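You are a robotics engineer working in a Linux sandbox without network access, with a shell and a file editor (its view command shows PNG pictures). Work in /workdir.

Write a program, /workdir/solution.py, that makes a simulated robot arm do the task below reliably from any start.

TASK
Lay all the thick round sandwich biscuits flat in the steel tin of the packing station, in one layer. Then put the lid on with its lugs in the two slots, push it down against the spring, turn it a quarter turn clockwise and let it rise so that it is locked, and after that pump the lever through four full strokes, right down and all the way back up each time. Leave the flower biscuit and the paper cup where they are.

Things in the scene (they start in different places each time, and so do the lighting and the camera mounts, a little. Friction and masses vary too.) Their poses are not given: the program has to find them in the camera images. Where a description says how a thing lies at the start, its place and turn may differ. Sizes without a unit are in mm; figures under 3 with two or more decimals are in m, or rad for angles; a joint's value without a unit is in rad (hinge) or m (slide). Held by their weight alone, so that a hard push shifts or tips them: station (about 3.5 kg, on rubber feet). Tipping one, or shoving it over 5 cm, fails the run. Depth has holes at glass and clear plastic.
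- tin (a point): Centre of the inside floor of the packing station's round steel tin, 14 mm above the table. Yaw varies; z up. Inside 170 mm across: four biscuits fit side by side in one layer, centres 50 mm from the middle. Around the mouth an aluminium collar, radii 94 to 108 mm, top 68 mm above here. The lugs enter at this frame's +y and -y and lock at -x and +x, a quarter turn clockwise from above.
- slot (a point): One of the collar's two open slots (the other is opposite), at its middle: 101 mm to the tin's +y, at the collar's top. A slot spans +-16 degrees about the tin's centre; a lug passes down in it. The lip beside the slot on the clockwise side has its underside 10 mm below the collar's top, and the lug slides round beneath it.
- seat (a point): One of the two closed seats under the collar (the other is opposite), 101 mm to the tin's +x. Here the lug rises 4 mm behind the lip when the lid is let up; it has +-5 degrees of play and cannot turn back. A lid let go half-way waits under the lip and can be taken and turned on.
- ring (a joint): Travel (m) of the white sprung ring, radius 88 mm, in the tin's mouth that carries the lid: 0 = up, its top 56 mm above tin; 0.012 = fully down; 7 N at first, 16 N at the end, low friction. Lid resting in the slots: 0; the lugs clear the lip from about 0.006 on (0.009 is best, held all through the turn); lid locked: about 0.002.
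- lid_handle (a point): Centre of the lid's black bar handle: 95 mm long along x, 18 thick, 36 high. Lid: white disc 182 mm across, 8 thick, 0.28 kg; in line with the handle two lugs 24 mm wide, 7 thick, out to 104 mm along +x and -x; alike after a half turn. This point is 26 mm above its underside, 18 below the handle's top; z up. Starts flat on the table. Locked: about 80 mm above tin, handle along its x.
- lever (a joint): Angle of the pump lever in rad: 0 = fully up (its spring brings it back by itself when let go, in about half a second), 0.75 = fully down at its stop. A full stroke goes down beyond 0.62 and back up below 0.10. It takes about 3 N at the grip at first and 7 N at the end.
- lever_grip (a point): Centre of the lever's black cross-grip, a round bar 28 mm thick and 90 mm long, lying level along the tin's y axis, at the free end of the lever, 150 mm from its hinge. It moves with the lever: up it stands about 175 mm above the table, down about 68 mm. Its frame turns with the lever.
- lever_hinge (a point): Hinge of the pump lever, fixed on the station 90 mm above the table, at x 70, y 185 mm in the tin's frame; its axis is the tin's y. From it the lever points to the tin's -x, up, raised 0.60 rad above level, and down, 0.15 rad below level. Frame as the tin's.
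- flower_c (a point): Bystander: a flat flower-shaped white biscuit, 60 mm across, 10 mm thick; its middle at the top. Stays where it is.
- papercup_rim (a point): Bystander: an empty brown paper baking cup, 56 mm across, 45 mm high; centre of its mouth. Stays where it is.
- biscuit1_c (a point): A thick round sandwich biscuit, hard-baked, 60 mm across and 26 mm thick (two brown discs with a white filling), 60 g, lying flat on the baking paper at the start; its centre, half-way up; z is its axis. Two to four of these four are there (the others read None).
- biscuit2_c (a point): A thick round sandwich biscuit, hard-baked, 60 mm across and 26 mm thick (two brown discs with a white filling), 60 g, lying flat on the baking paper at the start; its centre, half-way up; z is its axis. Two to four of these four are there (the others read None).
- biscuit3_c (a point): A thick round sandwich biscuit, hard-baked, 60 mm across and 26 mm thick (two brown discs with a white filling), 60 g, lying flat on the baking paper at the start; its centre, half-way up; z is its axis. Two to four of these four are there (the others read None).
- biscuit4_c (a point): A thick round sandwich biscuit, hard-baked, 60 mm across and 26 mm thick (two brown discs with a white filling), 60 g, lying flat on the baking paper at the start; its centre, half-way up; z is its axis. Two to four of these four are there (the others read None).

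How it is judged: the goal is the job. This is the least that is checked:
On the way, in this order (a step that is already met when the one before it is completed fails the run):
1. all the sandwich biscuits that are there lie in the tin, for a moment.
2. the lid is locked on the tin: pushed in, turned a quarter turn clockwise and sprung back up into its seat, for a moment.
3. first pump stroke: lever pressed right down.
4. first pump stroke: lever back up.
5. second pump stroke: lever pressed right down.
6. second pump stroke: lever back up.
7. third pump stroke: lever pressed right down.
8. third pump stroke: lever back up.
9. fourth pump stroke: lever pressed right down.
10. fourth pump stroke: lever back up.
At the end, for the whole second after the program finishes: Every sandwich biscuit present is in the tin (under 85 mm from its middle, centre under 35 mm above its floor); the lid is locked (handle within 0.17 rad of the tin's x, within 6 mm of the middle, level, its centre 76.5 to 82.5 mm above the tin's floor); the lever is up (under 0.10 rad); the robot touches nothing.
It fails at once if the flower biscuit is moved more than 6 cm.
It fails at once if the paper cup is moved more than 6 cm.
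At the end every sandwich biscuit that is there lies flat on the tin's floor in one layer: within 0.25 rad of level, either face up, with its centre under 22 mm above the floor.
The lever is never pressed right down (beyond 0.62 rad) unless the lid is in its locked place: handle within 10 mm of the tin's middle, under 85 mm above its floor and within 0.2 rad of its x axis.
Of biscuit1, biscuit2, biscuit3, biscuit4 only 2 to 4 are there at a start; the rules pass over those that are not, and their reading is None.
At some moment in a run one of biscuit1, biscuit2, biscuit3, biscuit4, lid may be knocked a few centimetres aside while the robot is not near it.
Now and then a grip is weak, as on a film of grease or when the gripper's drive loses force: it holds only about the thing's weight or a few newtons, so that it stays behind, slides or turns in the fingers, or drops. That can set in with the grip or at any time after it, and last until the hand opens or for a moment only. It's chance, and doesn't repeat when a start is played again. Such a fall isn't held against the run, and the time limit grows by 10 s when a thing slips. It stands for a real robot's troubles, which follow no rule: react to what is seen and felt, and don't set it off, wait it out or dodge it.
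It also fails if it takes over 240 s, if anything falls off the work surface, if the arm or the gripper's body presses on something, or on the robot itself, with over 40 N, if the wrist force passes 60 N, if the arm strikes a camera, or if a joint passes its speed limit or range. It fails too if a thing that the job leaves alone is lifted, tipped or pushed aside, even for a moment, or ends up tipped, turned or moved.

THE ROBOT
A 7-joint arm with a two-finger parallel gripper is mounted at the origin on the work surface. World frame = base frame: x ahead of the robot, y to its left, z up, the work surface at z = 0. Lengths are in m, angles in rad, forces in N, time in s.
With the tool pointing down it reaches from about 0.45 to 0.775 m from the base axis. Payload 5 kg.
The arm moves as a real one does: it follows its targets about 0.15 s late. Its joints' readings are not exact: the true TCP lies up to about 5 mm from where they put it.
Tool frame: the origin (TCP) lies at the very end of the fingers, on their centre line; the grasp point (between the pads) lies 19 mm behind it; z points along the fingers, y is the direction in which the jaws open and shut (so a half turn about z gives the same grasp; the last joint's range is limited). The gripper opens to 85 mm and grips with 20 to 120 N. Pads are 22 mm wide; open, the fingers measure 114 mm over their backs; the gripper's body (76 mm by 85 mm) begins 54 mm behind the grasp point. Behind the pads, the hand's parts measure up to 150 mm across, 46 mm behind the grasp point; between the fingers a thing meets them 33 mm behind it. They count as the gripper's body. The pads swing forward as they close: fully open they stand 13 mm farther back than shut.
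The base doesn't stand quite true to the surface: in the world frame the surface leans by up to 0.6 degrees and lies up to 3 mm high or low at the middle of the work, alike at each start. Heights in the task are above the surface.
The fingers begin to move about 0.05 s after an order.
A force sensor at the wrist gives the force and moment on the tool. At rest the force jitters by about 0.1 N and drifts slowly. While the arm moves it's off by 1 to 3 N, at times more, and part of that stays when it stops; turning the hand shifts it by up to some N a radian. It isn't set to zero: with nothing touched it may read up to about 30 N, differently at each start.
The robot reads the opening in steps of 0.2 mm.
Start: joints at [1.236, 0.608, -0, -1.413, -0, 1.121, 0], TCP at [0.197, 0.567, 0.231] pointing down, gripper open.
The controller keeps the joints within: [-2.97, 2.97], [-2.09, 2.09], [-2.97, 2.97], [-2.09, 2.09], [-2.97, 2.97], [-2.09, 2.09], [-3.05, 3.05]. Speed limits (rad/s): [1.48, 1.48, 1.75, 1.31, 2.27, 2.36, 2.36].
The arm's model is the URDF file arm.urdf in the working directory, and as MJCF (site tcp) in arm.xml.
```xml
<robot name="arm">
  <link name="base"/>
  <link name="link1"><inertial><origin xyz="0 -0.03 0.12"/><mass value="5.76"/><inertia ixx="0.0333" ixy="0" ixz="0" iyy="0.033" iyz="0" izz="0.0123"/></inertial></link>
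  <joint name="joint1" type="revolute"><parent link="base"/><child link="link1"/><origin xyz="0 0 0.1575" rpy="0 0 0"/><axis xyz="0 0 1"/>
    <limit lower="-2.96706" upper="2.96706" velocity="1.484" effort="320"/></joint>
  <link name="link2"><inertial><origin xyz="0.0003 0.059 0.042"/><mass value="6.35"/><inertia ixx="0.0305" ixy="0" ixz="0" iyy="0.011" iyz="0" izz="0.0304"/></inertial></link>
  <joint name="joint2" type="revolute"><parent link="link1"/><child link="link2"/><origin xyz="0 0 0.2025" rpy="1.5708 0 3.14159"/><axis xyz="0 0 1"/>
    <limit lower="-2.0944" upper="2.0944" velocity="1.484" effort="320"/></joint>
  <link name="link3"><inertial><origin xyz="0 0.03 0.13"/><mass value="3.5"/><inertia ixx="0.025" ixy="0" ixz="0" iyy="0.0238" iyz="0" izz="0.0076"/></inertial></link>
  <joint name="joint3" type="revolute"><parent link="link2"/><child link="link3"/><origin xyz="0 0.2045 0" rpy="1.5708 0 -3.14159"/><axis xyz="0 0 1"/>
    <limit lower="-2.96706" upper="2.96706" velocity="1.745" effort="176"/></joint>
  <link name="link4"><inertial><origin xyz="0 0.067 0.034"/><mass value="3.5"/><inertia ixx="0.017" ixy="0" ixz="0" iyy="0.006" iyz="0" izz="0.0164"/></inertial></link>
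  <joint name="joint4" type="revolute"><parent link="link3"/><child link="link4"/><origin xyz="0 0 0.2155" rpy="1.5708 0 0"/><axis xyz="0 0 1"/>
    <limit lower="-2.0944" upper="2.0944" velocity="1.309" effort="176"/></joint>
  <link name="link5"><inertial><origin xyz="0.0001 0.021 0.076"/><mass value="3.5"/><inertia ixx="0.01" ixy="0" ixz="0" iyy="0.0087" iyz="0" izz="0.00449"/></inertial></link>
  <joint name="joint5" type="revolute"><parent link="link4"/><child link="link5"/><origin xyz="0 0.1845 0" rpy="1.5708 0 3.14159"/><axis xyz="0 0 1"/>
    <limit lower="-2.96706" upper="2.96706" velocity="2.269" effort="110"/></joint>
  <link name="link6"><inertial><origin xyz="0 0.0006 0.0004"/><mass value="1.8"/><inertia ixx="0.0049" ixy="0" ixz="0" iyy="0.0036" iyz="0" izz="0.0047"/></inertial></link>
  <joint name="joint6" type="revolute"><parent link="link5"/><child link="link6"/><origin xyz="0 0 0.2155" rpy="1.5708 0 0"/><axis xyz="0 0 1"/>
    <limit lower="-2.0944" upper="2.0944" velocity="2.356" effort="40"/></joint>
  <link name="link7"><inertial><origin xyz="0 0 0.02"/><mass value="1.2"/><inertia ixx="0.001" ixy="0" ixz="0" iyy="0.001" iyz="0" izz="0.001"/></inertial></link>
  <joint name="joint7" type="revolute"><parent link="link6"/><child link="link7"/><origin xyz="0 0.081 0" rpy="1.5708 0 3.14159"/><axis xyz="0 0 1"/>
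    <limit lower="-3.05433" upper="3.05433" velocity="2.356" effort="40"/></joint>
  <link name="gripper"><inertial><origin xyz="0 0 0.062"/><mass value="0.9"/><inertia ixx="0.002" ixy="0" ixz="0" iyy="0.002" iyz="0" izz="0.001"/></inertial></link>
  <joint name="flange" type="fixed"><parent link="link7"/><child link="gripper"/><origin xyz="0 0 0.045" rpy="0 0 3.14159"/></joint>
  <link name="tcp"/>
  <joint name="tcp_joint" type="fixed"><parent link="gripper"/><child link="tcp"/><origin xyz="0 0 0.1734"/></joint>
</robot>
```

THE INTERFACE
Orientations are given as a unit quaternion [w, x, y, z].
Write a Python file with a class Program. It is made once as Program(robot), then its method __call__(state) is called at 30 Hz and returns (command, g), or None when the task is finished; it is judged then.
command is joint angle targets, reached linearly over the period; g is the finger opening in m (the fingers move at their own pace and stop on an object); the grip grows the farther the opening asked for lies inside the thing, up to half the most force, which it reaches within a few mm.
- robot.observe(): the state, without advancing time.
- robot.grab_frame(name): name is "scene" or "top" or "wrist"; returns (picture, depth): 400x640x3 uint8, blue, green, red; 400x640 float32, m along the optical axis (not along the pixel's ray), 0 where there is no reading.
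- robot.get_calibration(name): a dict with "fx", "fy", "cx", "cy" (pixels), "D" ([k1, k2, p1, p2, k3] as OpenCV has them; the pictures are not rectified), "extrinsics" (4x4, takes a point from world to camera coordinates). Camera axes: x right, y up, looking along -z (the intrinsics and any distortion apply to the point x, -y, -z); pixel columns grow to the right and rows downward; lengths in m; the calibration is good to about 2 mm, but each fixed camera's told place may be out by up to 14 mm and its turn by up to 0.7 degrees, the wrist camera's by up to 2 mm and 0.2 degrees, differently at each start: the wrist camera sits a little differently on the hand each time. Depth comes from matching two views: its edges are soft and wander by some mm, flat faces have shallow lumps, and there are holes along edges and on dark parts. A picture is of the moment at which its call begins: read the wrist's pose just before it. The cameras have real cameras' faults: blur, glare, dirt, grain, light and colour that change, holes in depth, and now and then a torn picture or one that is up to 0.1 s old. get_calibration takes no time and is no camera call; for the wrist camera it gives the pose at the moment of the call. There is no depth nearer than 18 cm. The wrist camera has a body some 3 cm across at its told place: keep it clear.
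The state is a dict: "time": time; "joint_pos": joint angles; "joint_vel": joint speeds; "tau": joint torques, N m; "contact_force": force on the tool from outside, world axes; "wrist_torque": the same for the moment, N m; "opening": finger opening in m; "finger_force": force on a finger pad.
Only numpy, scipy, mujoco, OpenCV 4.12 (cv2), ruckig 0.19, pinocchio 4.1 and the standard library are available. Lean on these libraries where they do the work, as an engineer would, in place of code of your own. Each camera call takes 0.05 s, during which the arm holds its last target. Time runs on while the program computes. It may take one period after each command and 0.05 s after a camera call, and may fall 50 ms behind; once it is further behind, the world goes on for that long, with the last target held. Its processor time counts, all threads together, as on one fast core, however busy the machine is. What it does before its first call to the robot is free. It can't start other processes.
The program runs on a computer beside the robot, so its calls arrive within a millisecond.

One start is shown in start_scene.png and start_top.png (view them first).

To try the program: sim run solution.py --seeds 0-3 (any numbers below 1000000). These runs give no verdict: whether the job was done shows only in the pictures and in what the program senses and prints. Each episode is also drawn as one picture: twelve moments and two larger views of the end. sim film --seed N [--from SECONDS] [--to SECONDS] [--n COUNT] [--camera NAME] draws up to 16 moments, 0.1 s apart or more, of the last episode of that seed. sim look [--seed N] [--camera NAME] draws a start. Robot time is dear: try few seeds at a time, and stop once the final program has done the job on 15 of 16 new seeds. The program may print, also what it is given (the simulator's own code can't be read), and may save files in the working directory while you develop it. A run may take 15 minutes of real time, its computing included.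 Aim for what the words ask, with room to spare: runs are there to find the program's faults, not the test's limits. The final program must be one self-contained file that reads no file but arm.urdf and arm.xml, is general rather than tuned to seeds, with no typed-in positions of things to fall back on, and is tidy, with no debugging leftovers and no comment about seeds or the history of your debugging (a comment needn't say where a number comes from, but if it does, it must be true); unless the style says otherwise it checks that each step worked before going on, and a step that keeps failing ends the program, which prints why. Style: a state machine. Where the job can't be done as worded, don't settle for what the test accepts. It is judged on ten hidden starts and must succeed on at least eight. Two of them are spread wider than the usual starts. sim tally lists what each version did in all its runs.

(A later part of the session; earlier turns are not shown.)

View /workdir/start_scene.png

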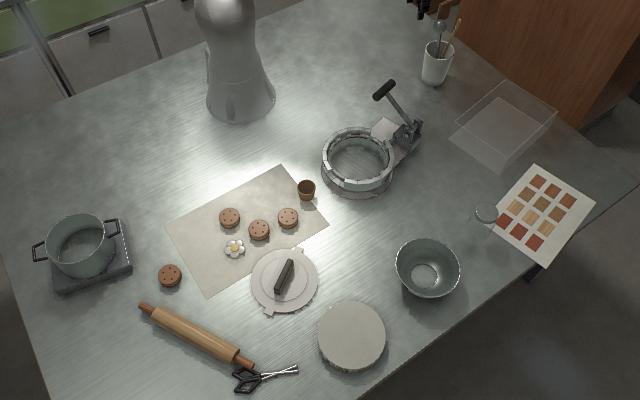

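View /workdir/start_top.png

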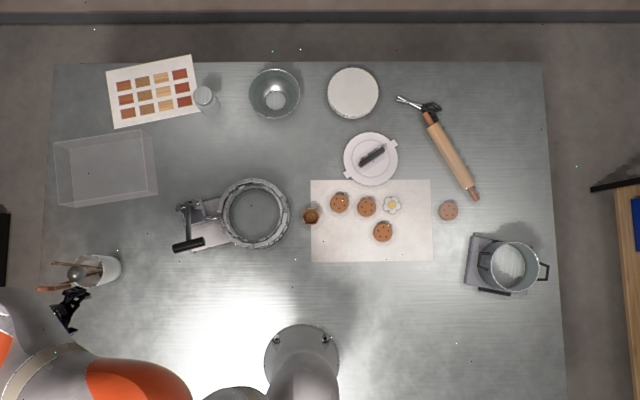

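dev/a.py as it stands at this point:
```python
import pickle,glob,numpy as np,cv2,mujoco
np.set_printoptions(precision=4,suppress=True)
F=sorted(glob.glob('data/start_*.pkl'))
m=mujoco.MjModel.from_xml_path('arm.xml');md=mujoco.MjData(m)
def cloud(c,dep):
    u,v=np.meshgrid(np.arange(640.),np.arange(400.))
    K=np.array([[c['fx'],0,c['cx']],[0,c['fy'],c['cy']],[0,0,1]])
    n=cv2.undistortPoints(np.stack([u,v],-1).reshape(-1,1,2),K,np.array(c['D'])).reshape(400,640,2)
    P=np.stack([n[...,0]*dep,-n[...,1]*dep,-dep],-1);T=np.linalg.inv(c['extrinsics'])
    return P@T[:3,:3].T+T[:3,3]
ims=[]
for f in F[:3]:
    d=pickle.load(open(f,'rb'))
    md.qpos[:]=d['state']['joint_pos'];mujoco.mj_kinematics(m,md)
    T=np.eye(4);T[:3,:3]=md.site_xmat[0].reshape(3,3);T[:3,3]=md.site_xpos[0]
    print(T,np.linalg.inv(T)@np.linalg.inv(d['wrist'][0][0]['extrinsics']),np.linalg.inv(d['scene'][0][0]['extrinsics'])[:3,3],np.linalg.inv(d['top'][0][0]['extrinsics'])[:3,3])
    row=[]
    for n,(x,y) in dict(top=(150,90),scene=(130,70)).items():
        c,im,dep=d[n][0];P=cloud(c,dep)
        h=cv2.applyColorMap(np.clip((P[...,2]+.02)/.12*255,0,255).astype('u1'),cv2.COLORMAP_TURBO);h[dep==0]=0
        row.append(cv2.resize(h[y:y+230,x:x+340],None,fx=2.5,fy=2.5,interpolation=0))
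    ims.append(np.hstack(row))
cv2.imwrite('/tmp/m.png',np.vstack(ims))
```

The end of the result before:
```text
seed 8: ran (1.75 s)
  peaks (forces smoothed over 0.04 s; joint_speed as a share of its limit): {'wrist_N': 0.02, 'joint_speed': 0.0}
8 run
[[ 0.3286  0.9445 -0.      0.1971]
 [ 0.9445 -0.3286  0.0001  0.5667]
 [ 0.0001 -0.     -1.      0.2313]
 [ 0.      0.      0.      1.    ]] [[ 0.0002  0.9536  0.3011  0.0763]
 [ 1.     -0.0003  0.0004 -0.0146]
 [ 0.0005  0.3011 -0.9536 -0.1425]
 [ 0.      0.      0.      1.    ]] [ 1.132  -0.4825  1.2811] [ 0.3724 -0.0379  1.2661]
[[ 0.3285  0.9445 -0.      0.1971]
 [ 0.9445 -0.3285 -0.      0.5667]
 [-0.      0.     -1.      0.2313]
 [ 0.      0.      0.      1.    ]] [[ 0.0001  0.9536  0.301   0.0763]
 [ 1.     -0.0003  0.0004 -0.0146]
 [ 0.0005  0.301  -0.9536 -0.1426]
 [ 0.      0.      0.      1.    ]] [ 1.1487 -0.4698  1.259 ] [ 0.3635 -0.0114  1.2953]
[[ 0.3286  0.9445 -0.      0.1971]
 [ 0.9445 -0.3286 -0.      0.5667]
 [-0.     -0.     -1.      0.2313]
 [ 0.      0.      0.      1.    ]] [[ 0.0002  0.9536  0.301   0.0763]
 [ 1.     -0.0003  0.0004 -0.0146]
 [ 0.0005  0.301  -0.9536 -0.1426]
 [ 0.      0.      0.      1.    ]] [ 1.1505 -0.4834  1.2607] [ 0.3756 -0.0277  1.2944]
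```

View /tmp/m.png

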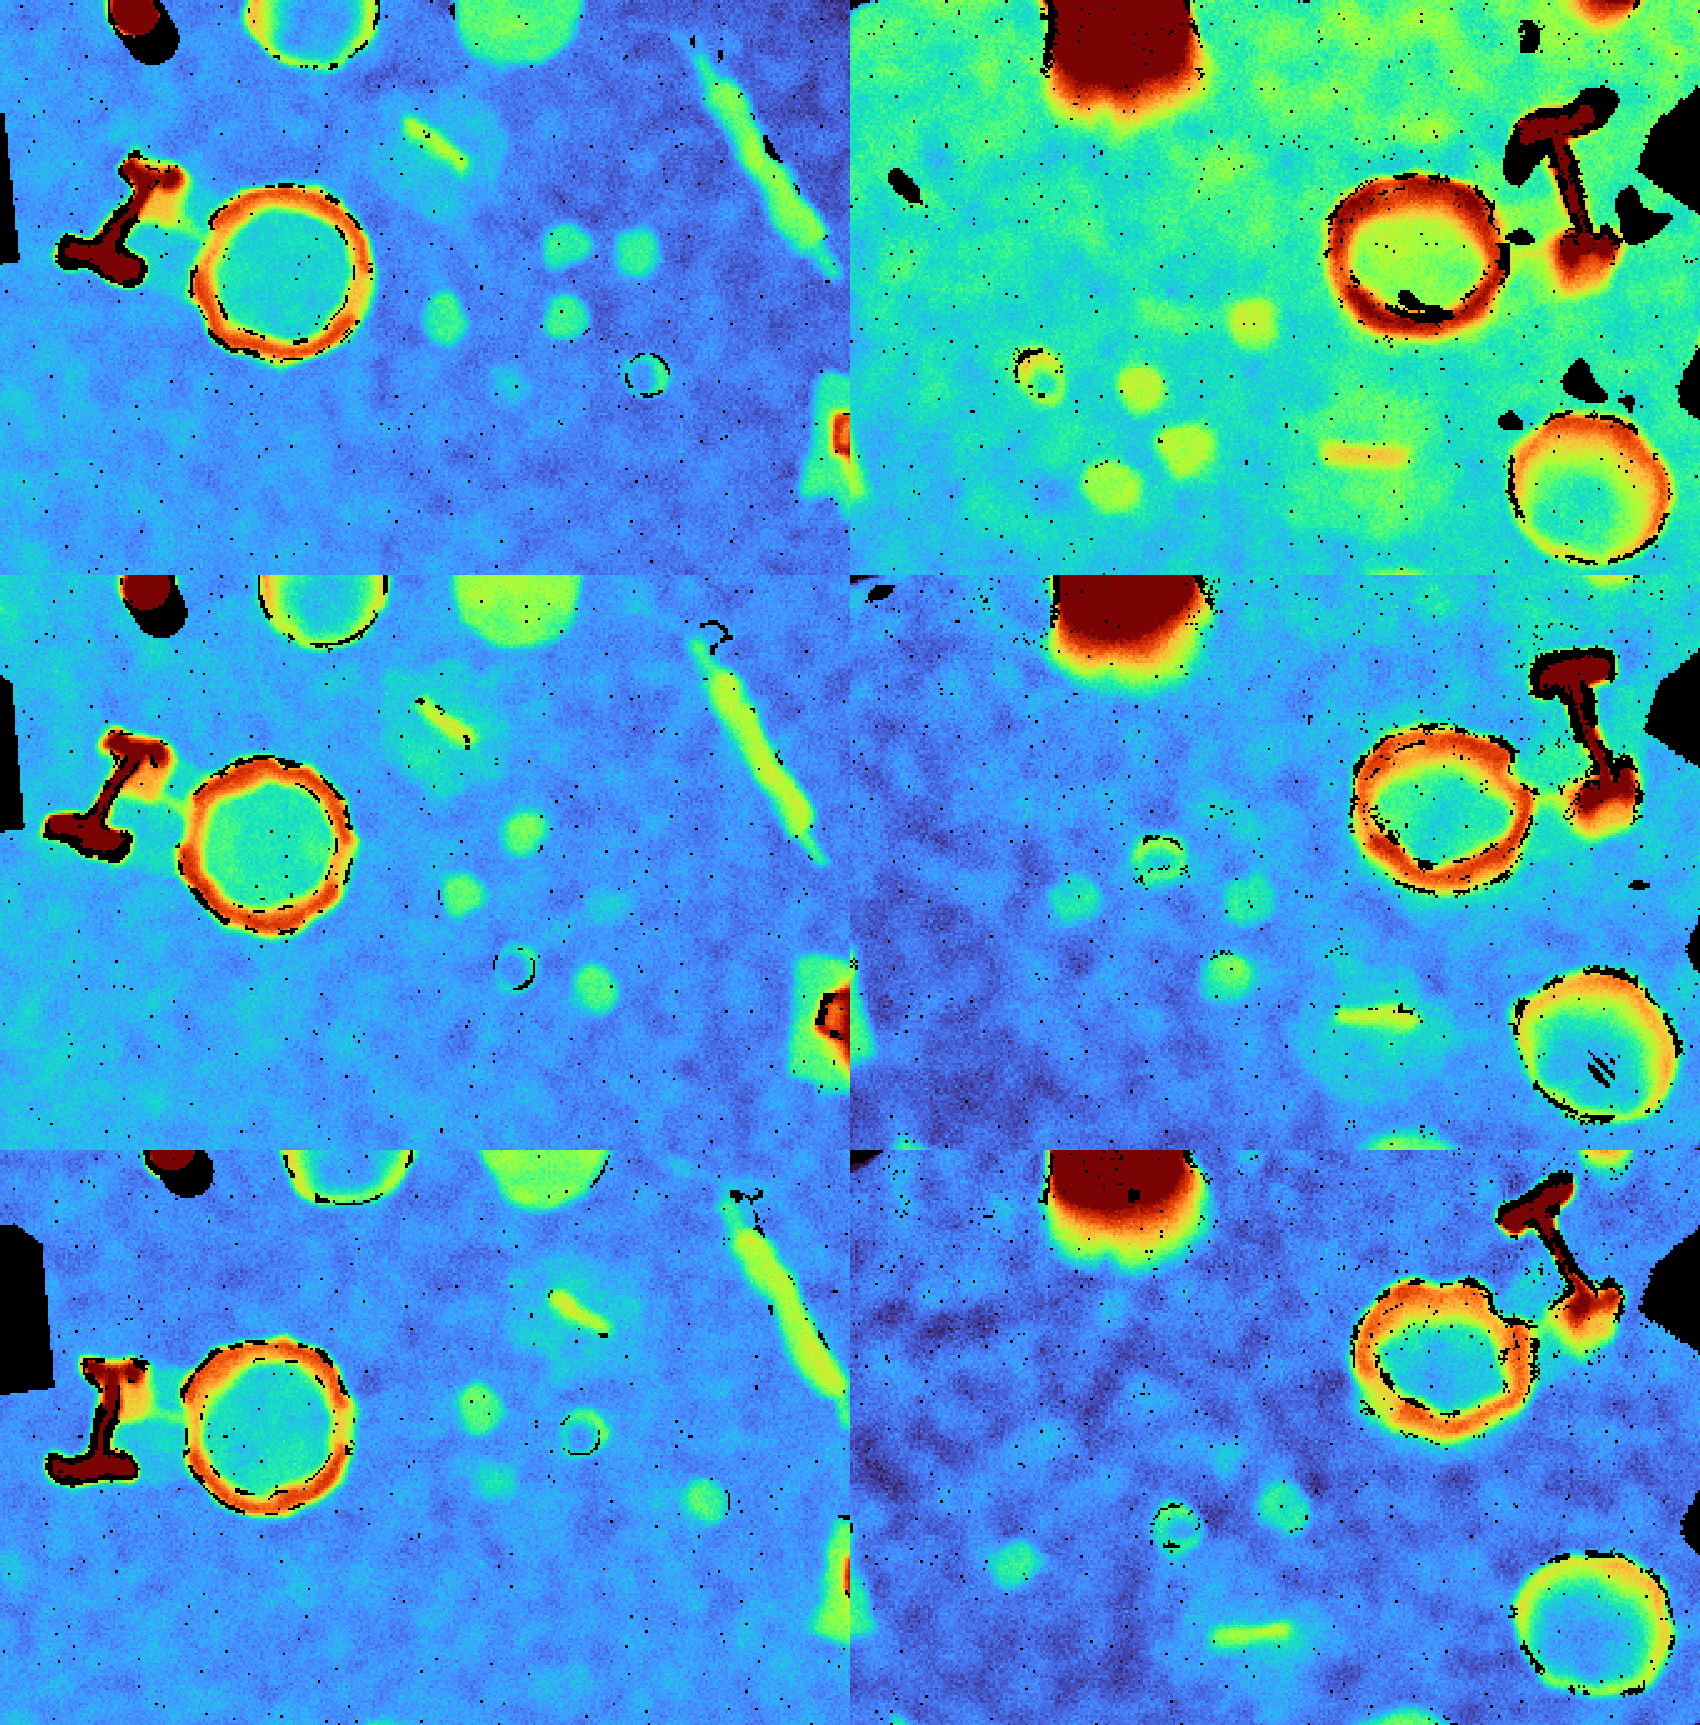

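```bash
cd /workdir; cat > dev/b.py <<'E'
exec(open('dev/a.py').read().split('ims=[]')[0])
ims=[]
for f in F:
    d=pickle.load(open(f,'rb'))
    c,im,dep=d['top'][0]
    X,Y=np.meshgrid(np.arange(.9,.25,-.002),np.arange(.55,-.55,-.002),indexing='ij')
    P=np.stack([X,Y,X*0+.026],-1)@c['extrinsics'][:3,:3].T+c['extrinsics'][:3,3]
    u=c['fx']*P[...,0]/-P[...,2]+c['cx'];v=c['fy']*P[...,1]/P[...,2]+c['cy']
    o=cv2.remap(im,u.astype('f4'),v.astype('f4'),1)
    for k in range(0,325,50):o[k,::4]=255
    for k in range(25,550,50):o[::4,k]=255
    ims.append(o)
cv2.imwrite('/tmp/m.png',np.vstack([np.hstack(ims[i*3:i*3+3]) for i in range(3)]))
E
python dev/b.py
cat > dev/probe2.py <<'E'
import pickle, time, numpy as np, ruckig
def ik(x,y,z,yaw):
    r=np.hypot(x,y);h=z+.2994-.36;d2=r*r+h*h
    e=np.arccos((d2-.42**2-.4**2)/(2*.42*.4))
    q2=np.arctan2(r,h)-np.arctan2(.4*np.sin(e),.42+.4*np.cos(e));q1=np.arctan2(y,x)
    return np.array([q1,q2,0,-e,0,np.pi-q2-e,q1-yaw])
class Program:
    def __init__(s, robot): s.r=robot; s.g=s.run(); s.out=[]
    def __call__(s, st):
        s.st=st
        return next(s.g,None)
    def go(s,q,g=.085):
        i=ruckig.InputParameter(7);i.current_position=s.q;i.target_position=q;i.max_velocity=[.9]*6+[1.6];i.max_acceleration=[2]*6+[4];i.max_jerk=[15]*7
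        t=ruckig.Trajectory(7);ruckig.Ruckig(7).calculate(i,t)
        for k in np.arange(1/30,t.duration+.6,1/30):
            s.q=np.array(t.at_time(min(k,t.duration))[0]);s.log.append((s.q,s.st));yield s.q,g
    def run(s):
        s.q=s.st['joint_pos'];s.log=[]
        yield from s.go(ik(.197,.567,.33,1.236))
        for p in [(.5,.17,.33,0),(.49,.13,.24,0),(.49,.15,.24,1.57),(.51,.15,.24,-1.57),(.52,-.2,.3,0),(.52,-.23,.12,0),(.66,-.08,.2,0),(.67,-.08,.13,-1),(.67,-.08,.13,1.5)]:
            yield from s.go(ik(*p))
            s.out.append((p,s.st,[(s.r.get_calibration('wrist'),)+tuple(s.r.grab_frame('wrist')) for _ in range(3)]))
        pickle.dump((s.out,s.log),open(f'data/wrist0.pkl','wb'))
E
sim run dev/probe2.py --seeds 0-0
cat > dev/c.py <<'E'
exec(open('dev/a.py').read().split('ims=[]')[0])
out,log=pickle.load(open('data/wrist0.pkl','rb'))
A=[];B=[]
for p,st,fr in out:
    c,im,dep=fr[0];P=cloud(c,dep)
    md.qpos[:]=st['joint_pos'];mujoco.mj_kinematics(m,md);print(p,md.site_xpos[0],md.site_xmat[0][[0,3]],st['contact_force'],st['wrist_torque'])
    h=cv2.applyColorMap(np.clip((P[...,2]+.02)/.12*255,0,255).astype('u1'),cv2.COLORMAP_TURBO);h[dep==0]=0
    A.append(im);B.append(h)
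for n,I in (('a',A),('b',B)):cv2.imwrite(f'/tmp/{n}.png',np.vstack([np.hstack(I[i*3:i*3+3]) for i in range(3)]))
E
python dev/c.py
```

View /tmp/m.png

View /tmp/a.png

View /tmp/b.png

```text
seed 0: ran (23.55 s)
  peaks (forces smoothed over 0.04 s; joint_speed as a share of its limit): {'wrist_N': 2.49, 'joint_speed': 0.68}
seed 0 drawn, picture: /workdir/pics/film_10_0.png
1 run
(0.5, 0.17, 0.33, 0) [0.5  0.17 0.33] [1. 0.] [ 4.7202  3.3197 -8.8465] [ 0.0346 -0.1379 -0.0311]
(0.49, 0.13, 0.24, 0) [0.49 0.13 0.24] [ 1.     -0.0001] [ 4.7514  3.3176 -8.8778] [ 0.0417 -0.1353 -0.0313]
(0.49, 0.15, 0.24, 1.57) [0.49 0.15 0.24] [0.0008 1.    ] [ 1.8934  5.2689 -8.8869] [ 0.167  -0.1416 -0.0488]
(0.51, 0.15, 0.24, -1.57) [0.51 0.15 0.24] [ 0.0008 -1.    ] [ 2.5758  0.4428 -8.8943] [ 0.0441 -0.0107  0.0186]
(0.52, -0.2, 0.3, 0) [ 0.52 -0.2   0.3 ] [1. 0.] [ 4.5919  3.2673 -8.836 ] [ 0.045  -0.1353 -0.0326]
(0.52, -0.23, 0.12, 0) [ 0.52 -0.23  0.12] [1. 0.] [ 4.8109  3.1908 -8.6638] [ 0.0434 -0.1333 -0.0353]
(0.66, -0.08, 0.2, 0) [ 0.66 -0.08  0.2 ] [1. 0.] [ 4.8896  3.2432 -8.846 ] [ 0.0302 -0.1362 -0.0314]
(0.67, -0.08, 0.13, -1) [ 0.67 -0.08  0.13] [ 0.5403 -0.8415] [ 4.1205  0.9494 -8.7972] [ 0.0267 -0.0614 -0.0105]
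(0.67, -0.08, 0.13, 1.5) [ 0.67 -0.08  0.13] [0.0708 0.9975] [ 2.1282  5.5987 -8.7177] [ 0.1734 -0.1521 -0.0584]
```

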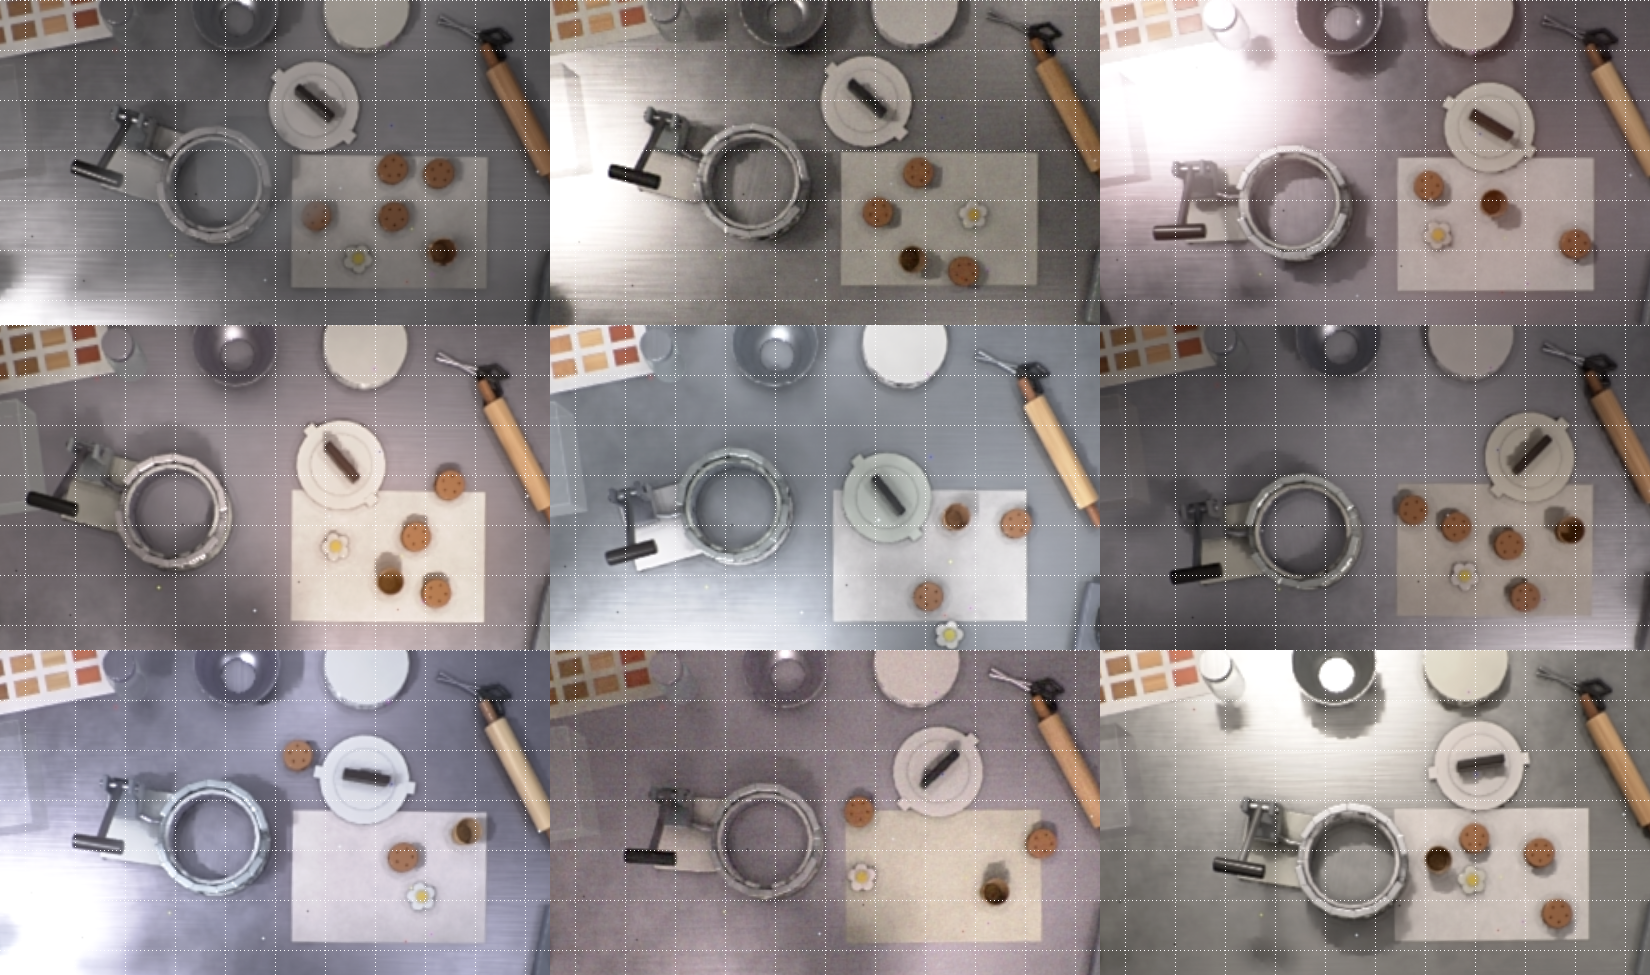

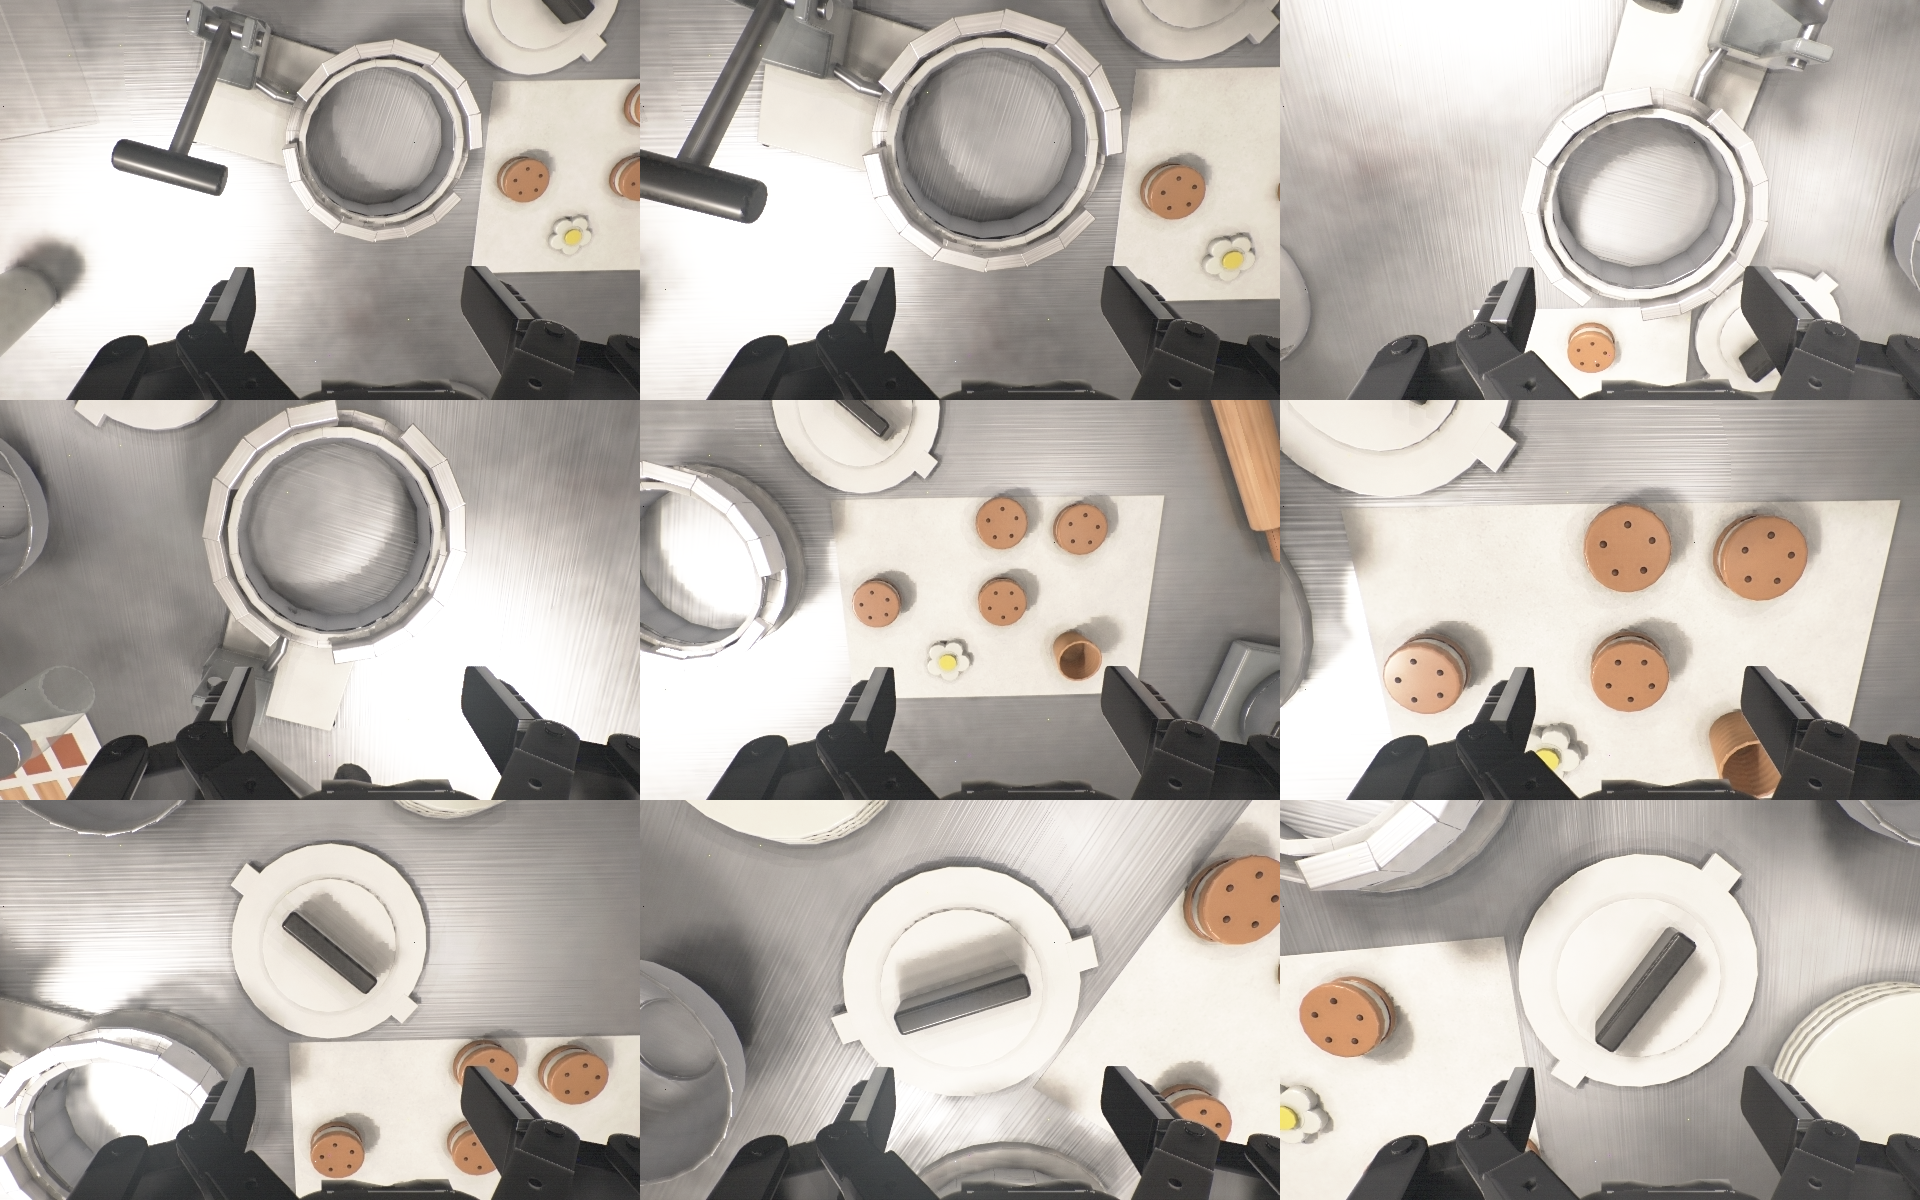

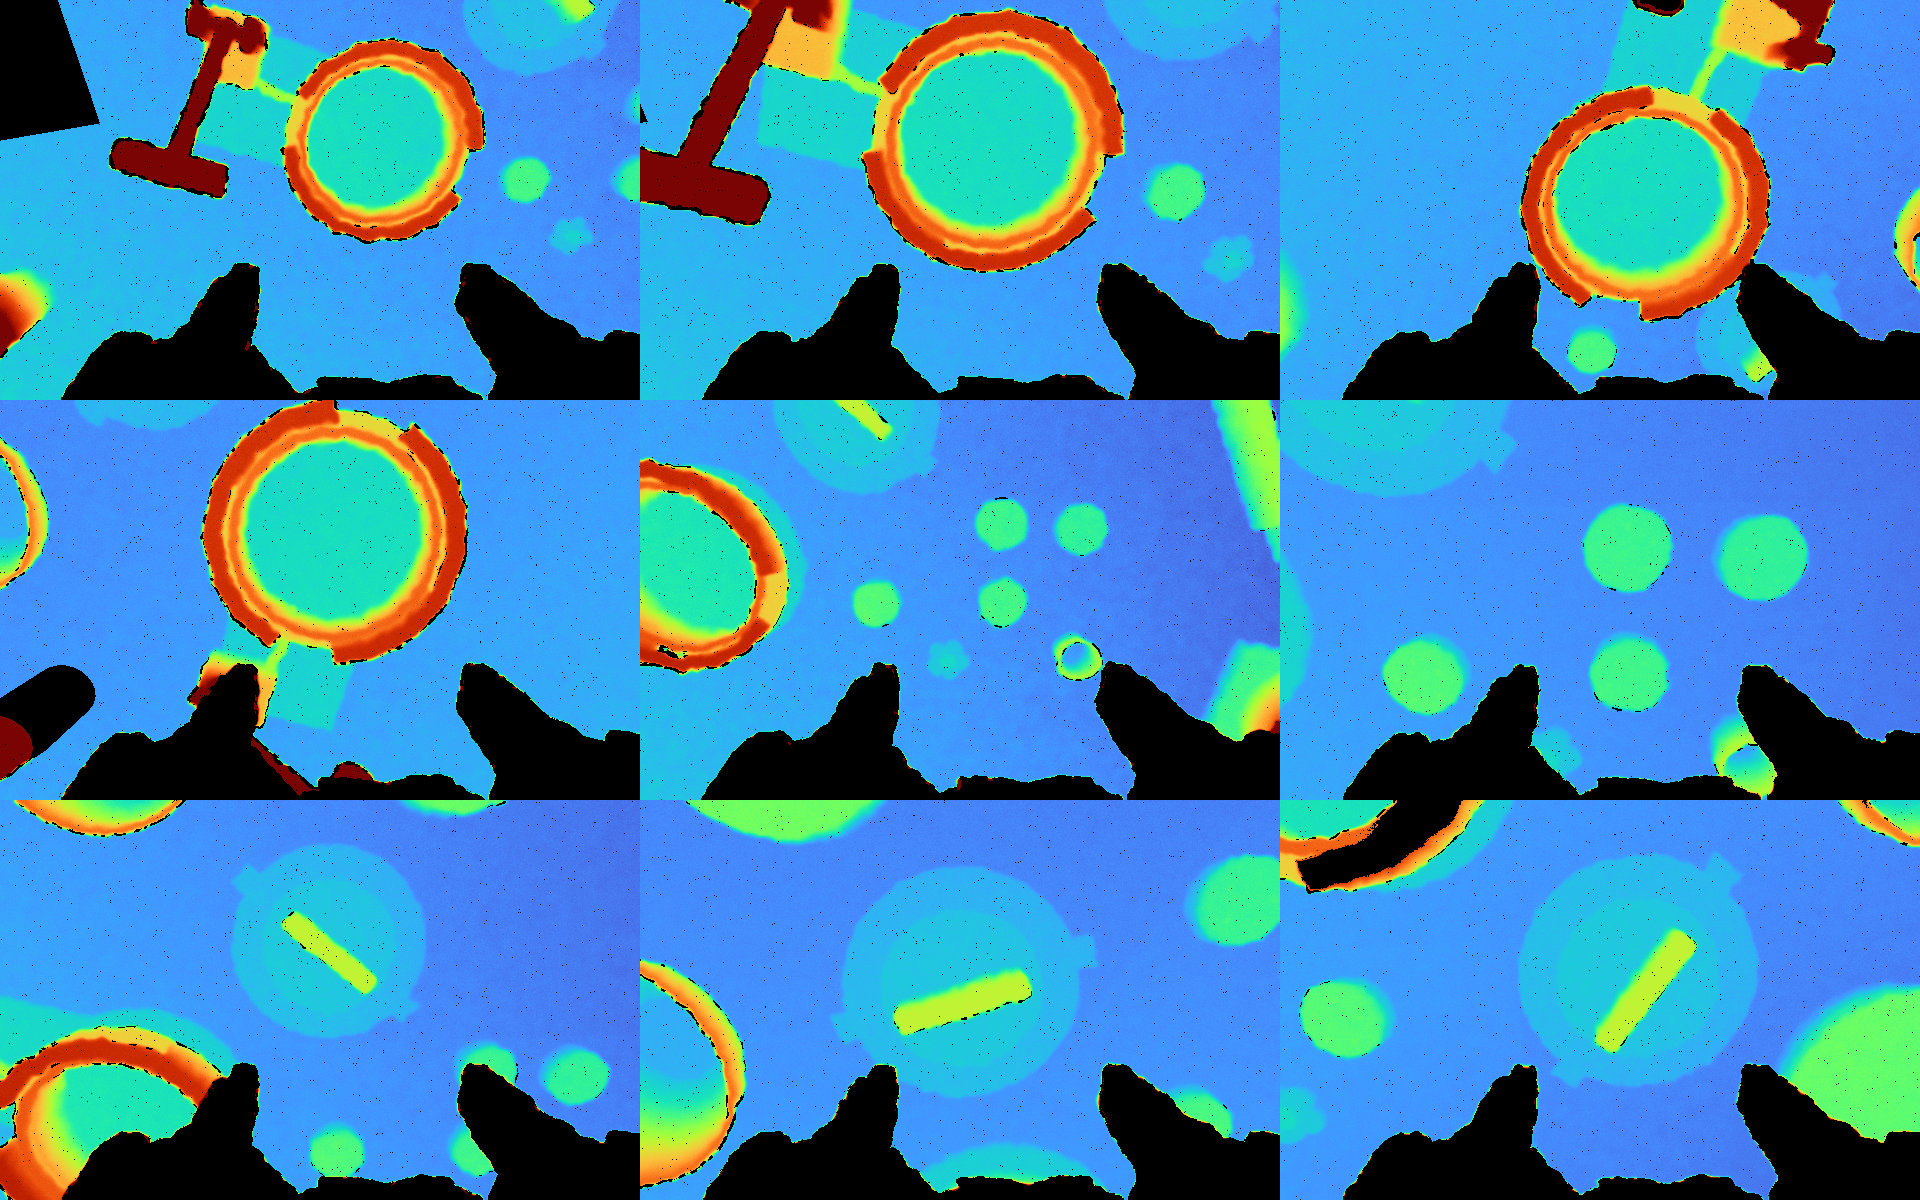

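```bash
cd /workdir; cat > dev/d.py <<'E'
exec(open('dev/a.py').read().split('ims=[]')[0])
from scipy.optimize import least_squares
out,log=pickle.load(open('data/wrist0.pkl','rb'))
ims=[]
for k,(p,st,fr) in enumerate(out):
  for c,im,dep in fr[:2]:
    P=cloud(c,dep)[dep>0];Q=P[np.abs(P[:,2])<.025][::20];A=np.c_[Q[:,:2]-p[:2],np.ones(len(Q))];ok=np.ones(len(Q),bool)
    for t in (.01,.006,.004,.003,.002,.002):
        w=np.linalg.lstsq(A[ok],Q[ok,2],rcond=None)[0];ok=np.abs(A@w-Q[:,2])<t
    h=P[:,2]-(P[:,:2]-p[:2])@w[:2]-w[2]
    s=f'{k} plane {w*1000} '
    if k<4:
        R=P[(np.abs(h-.082)<.003)&(np.abs(np.hypot(P[:,0]-.53,P[:,1]-.12)-.1)<.025)]
        f=least_squares(lambda c:np.hypot(*(R[:,:2]-c[:2]).T)-c[2],[.53,.12,.1])
        w2=np.linalg.lstsq(np.c_[R[:,:2]-f.x[:2],np.ones(len(R))],R[:,2],rcond=None)[0]
        r=np.hypot(*(P[:,:2]-f.x[:2]).T)
        s+=f'{f.x*1000} {w2*1000} floor {np.median(h[r<.06]):.4f} top {np.median(h[(abs(r-.101)<.004)&(h>.07)]):.4f} {np.percentile(f.fun,[2,98])}'
        if c is fr[0][0]:
            o=np.zeros((900,900,3),'u1');I=((P[:,:2]-f.x[:2])*-3500+450).astype(int);ok=((I>1)&(I<898)).all(1)
            col=cv2.applyColorMap(np.clip((h[ok]-.04)/.05*255,0,255).astype('u1')[:,None],cv2.COLORMAP_TURBO)[:,0]
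            for a in(-1,0,1):
              for b in(-1,0,1):o[I[ok,0]+a,I[ok,1]+b]=col
            for rr in(85,94,108):cv2.circle(o,(450,450),int(rr*3.5),(255,255,255))
            ims.append(o)
    if k>5:
        R=P[(np.abs(h-.044)<.004)&(np.hypot(P[:,0]-.69,P[:,1]+.08)<.08)]
        L=P[(np.abs(h-.009)<.004)&(np.hypot(P[:,0]-.69,P[:,1]+.08)<.11)]
        s+=f'{cv2.minAreaRect((R[:,:2]*1000).astype("f4"))} {R.mean(0)*1000}'
    print(s)
cv2.imwrite('/tmp/m.png',np.vstack([np.hstack(ims[:2]),np.hstack(ims[2:])]))
q=np.array([l[0] for l in log]);qa=np.array([l[1]['joint_pos'] for l in log]);f=np.array([l[1]['contact_force'] for l in log])
for i in range(30,110,3):print(i,q[i,0].round(4),qa[i,0].round(4),f[i])
E
python dev/d.py
```

View /tmp/m.png

```text
0 plane [-9.7228 11.5688  4.5826] [512.6798 119.2797 100.4301] [-9.5872 12.2443 85.4955] floor 0.0141 top 0.0819 [-0.0058  0.0064]
0 plane [-9.6055 11.5288  4.6067] [512.5818 119.3829 100.4383] [-9.1526 12.7229 85.4982] floor 0.0141 top 0.0818 [-0.006   0.0064]
1 plane [-9.3799 11.645   4.2087] [512.8584 118.6812 100.2962] [-9.0217 12.3729 85.5712] floor 0.0140 top 0.0820 [-0.0059  0.0065]
1 plane [-9.2227 11.6978  4.2363] [512.8445 118.8114 100.337 ] [-9.0864 12.7878 85.5947] floor 0.0140 top 0.0820 [-0.006   0.0065]
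2 plane [-12.4205   7.6418   4.2399] [513.603  117.7948 100.3458] [-11.6719   9.411   85.4944] floor 0.0142 top 0.0821 [-0.006   0.0067]
2 plane [-12.5039   7.4531   4.2323] [513.5129 117.8518 100.3554] [-12.3231   9.3295  85.4681] floor 0.0142 top 0.0821 [-0.0061  0.0067]
3 plane [-5.6979  9.9252  4.1405] [514.4356 119.6307 100.3266] [-6.0266  8.1963 85.6401] floor 0.0142 top 0.0821 [-0.0062  0.0068]
3 plane [-5.756  10.2614  4.1236] [514.4107 119.5533 100.3435] [-6.1822  8.2078 85.6239] floor 0.0143 top 0.0821 [-0.0063  0.0068]
4 plane [-8.0151 15.6603  1.6007] 
4 plane [-7.8902 15.6694  1.5918] 
5 plane [-9.164  15.6444  1.1937] 
5 plane [-8.9217 15.6549  1.2071] 
6 plane [-10.435   14.882    1.8246] ((681.6658325195312, -71.8648452758789), (91.85162353515625, 18.076175689697266), 50.14334487915039) [683.0561 -71.3253  45.1478]
6 plane [-10.5037  14.9598   1.8315] ((682.0269775390625, -71.77206420898438), (92.2611312866211, 17.46951675415039), 50.135555267333984) [683.438  -71.1291  45.028 ]
7 plane [-6.9097 14.185   1.7456] ((688.8228149414062, -58.81706237792969), (119.00216674804688, 37.74109649658203), 65.22222900390625) [682.9025 -73.0543  45.0128]
7 plane [-6.8501 14.0996  1.7384] ((687.4306030273438, -62.49884033203125), (110.48332977294922, 37.329673767089844), 65.20257568359375) [683.4031 -72.6539  44.9964]
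8 plane [-12.4399  10.7242   1.7531] ((683.1300048828125, -73.732421875), (92.5499496459961, 18.21419906616211), 50.53662109375) [684.4354 -71.181   44.998 ]
8 plane [-12.639   10.846    1.7458] ((683.0245361328125, -73.63606262207031), (92.44725036621094, 18.481056213378906), 50.98991012573242) [684.5656 -71.1409  44.9809]
30 1.2364 1.2364 [ 2.8625  5.3947 -8.9937]
33 1.2364 1.2364 [ 2.7727  5.366  -9.0159]
36 1.2364 1.2364 [ 2.8799  5.4863 -9.1071]
39 1.2364 1.2363 [ 2.8131  5.3101 -9.0429]
42 1.2363 1.2364 [ 2.8449  5.4153 -9.0839]
45 1.2305 1.2362 [ 2.6777  5.6775 -9.1648]
48 1.2071 1.2332 [ 1.595   6.8602 -9.004 ]
51 1.1638 1.2192 [ 0.8384  6.5461 -8.9058]
54 1.1005 1.1884 [ 0.0759  7.1157 -9.165 ]
57 1.0186 1.1386 [ 1.7377  6.405  -8.9137]
60 0.9289 1.0698 [ 2.5238  6.3841 -8.5089]
63 0.8389 0.9878 [ 3.3336  6.228  -7.6424]
66 0.7489 0.9003 [ 2.8053  4.9601 -8.5839]
69 0.6589 0.8111 [ 4.7911  6.7688 -7.7352]
72 0.5689 0.7213 [ 5.1228  4.7149 -9.9914]
75 0.4836 0.6314 [ 4.5972  4.4708 -9.4614]
78 0.415 0.544 [ 5.3537  2.0782 -9.0738]
81 0.3665 0.4666 [ 5.9488  3.2783 -9.9568]
84 0.3379 0.4056 [  6.8232   1.7048 -10.251 ]
87 0.3283 0.3636 [ 5.8437  0.6622 -8.728 ]
90 0.3277 0.3406 [ 4.381   0.6359 -8.6088]
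93 0.3277 0.3317 [ 5.0783  3.1114 -8.7692]
96 0.3277 0.3289 [ 4.6795  2.9143 -8.9913]
99 0.3277 0.3281 [ 4.8098  3.2252 -8.9358]
102 0.3277 0.3278 [ 4.7346  3.2562 -8.8759]
105 0.3277 0.3278 [ 4.785   3.3869 -8.9006]
108 0.327 0.3277 [ 4.7549  3.3718 -8.9766]
```

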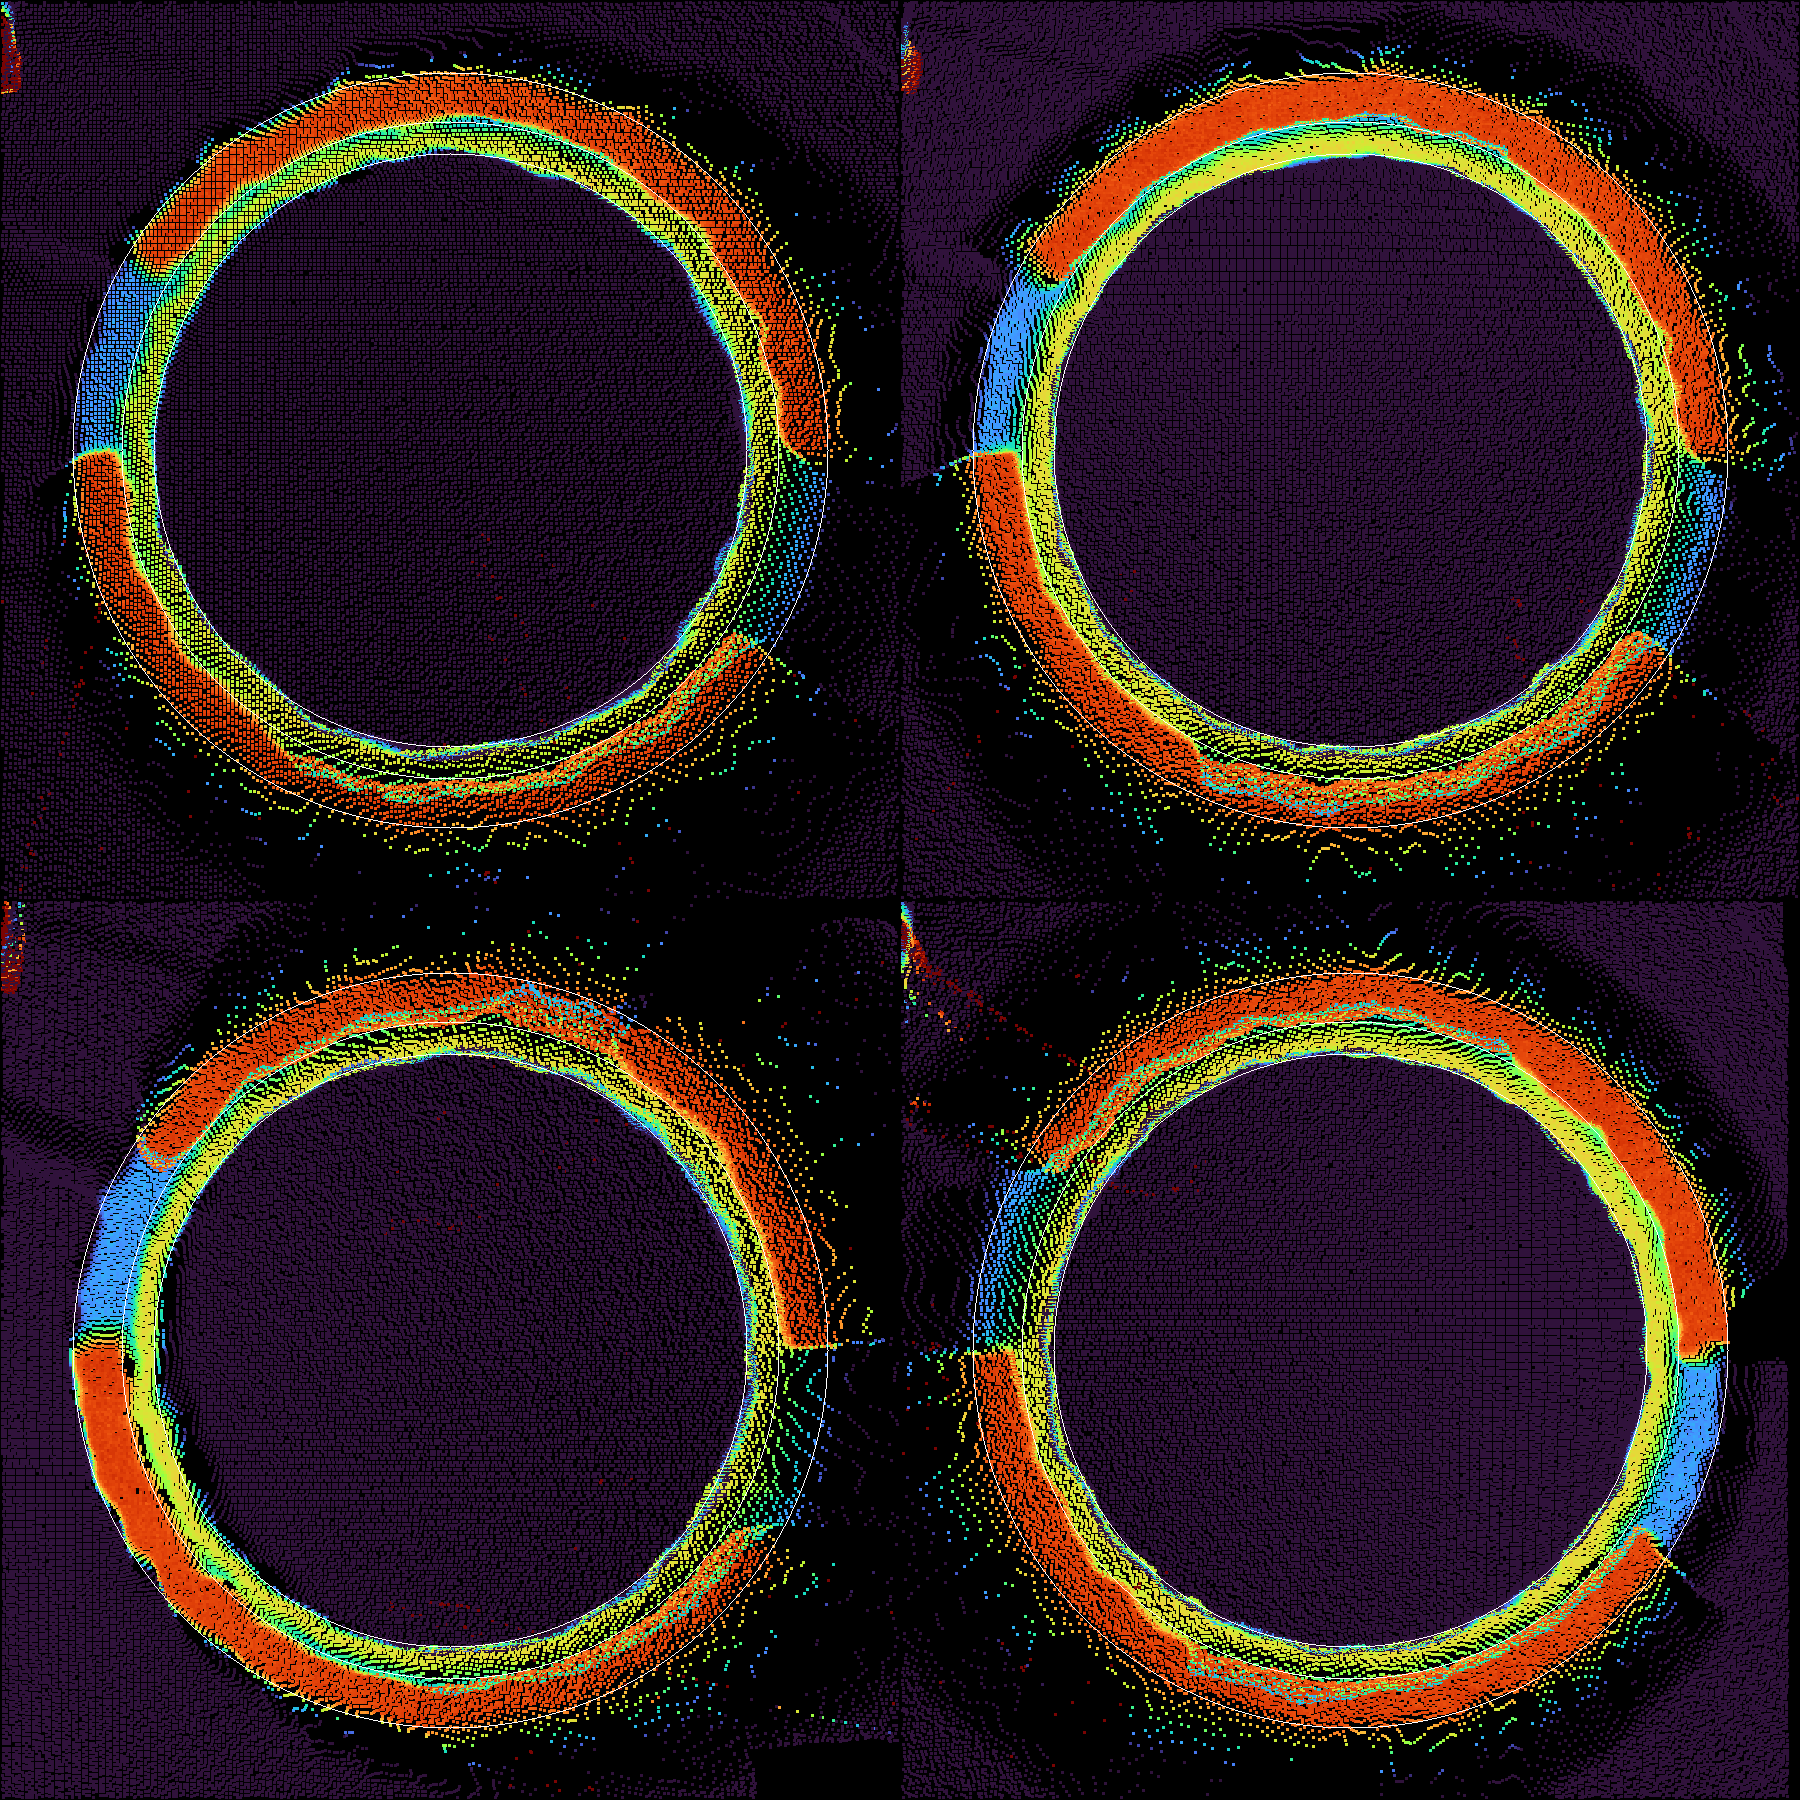

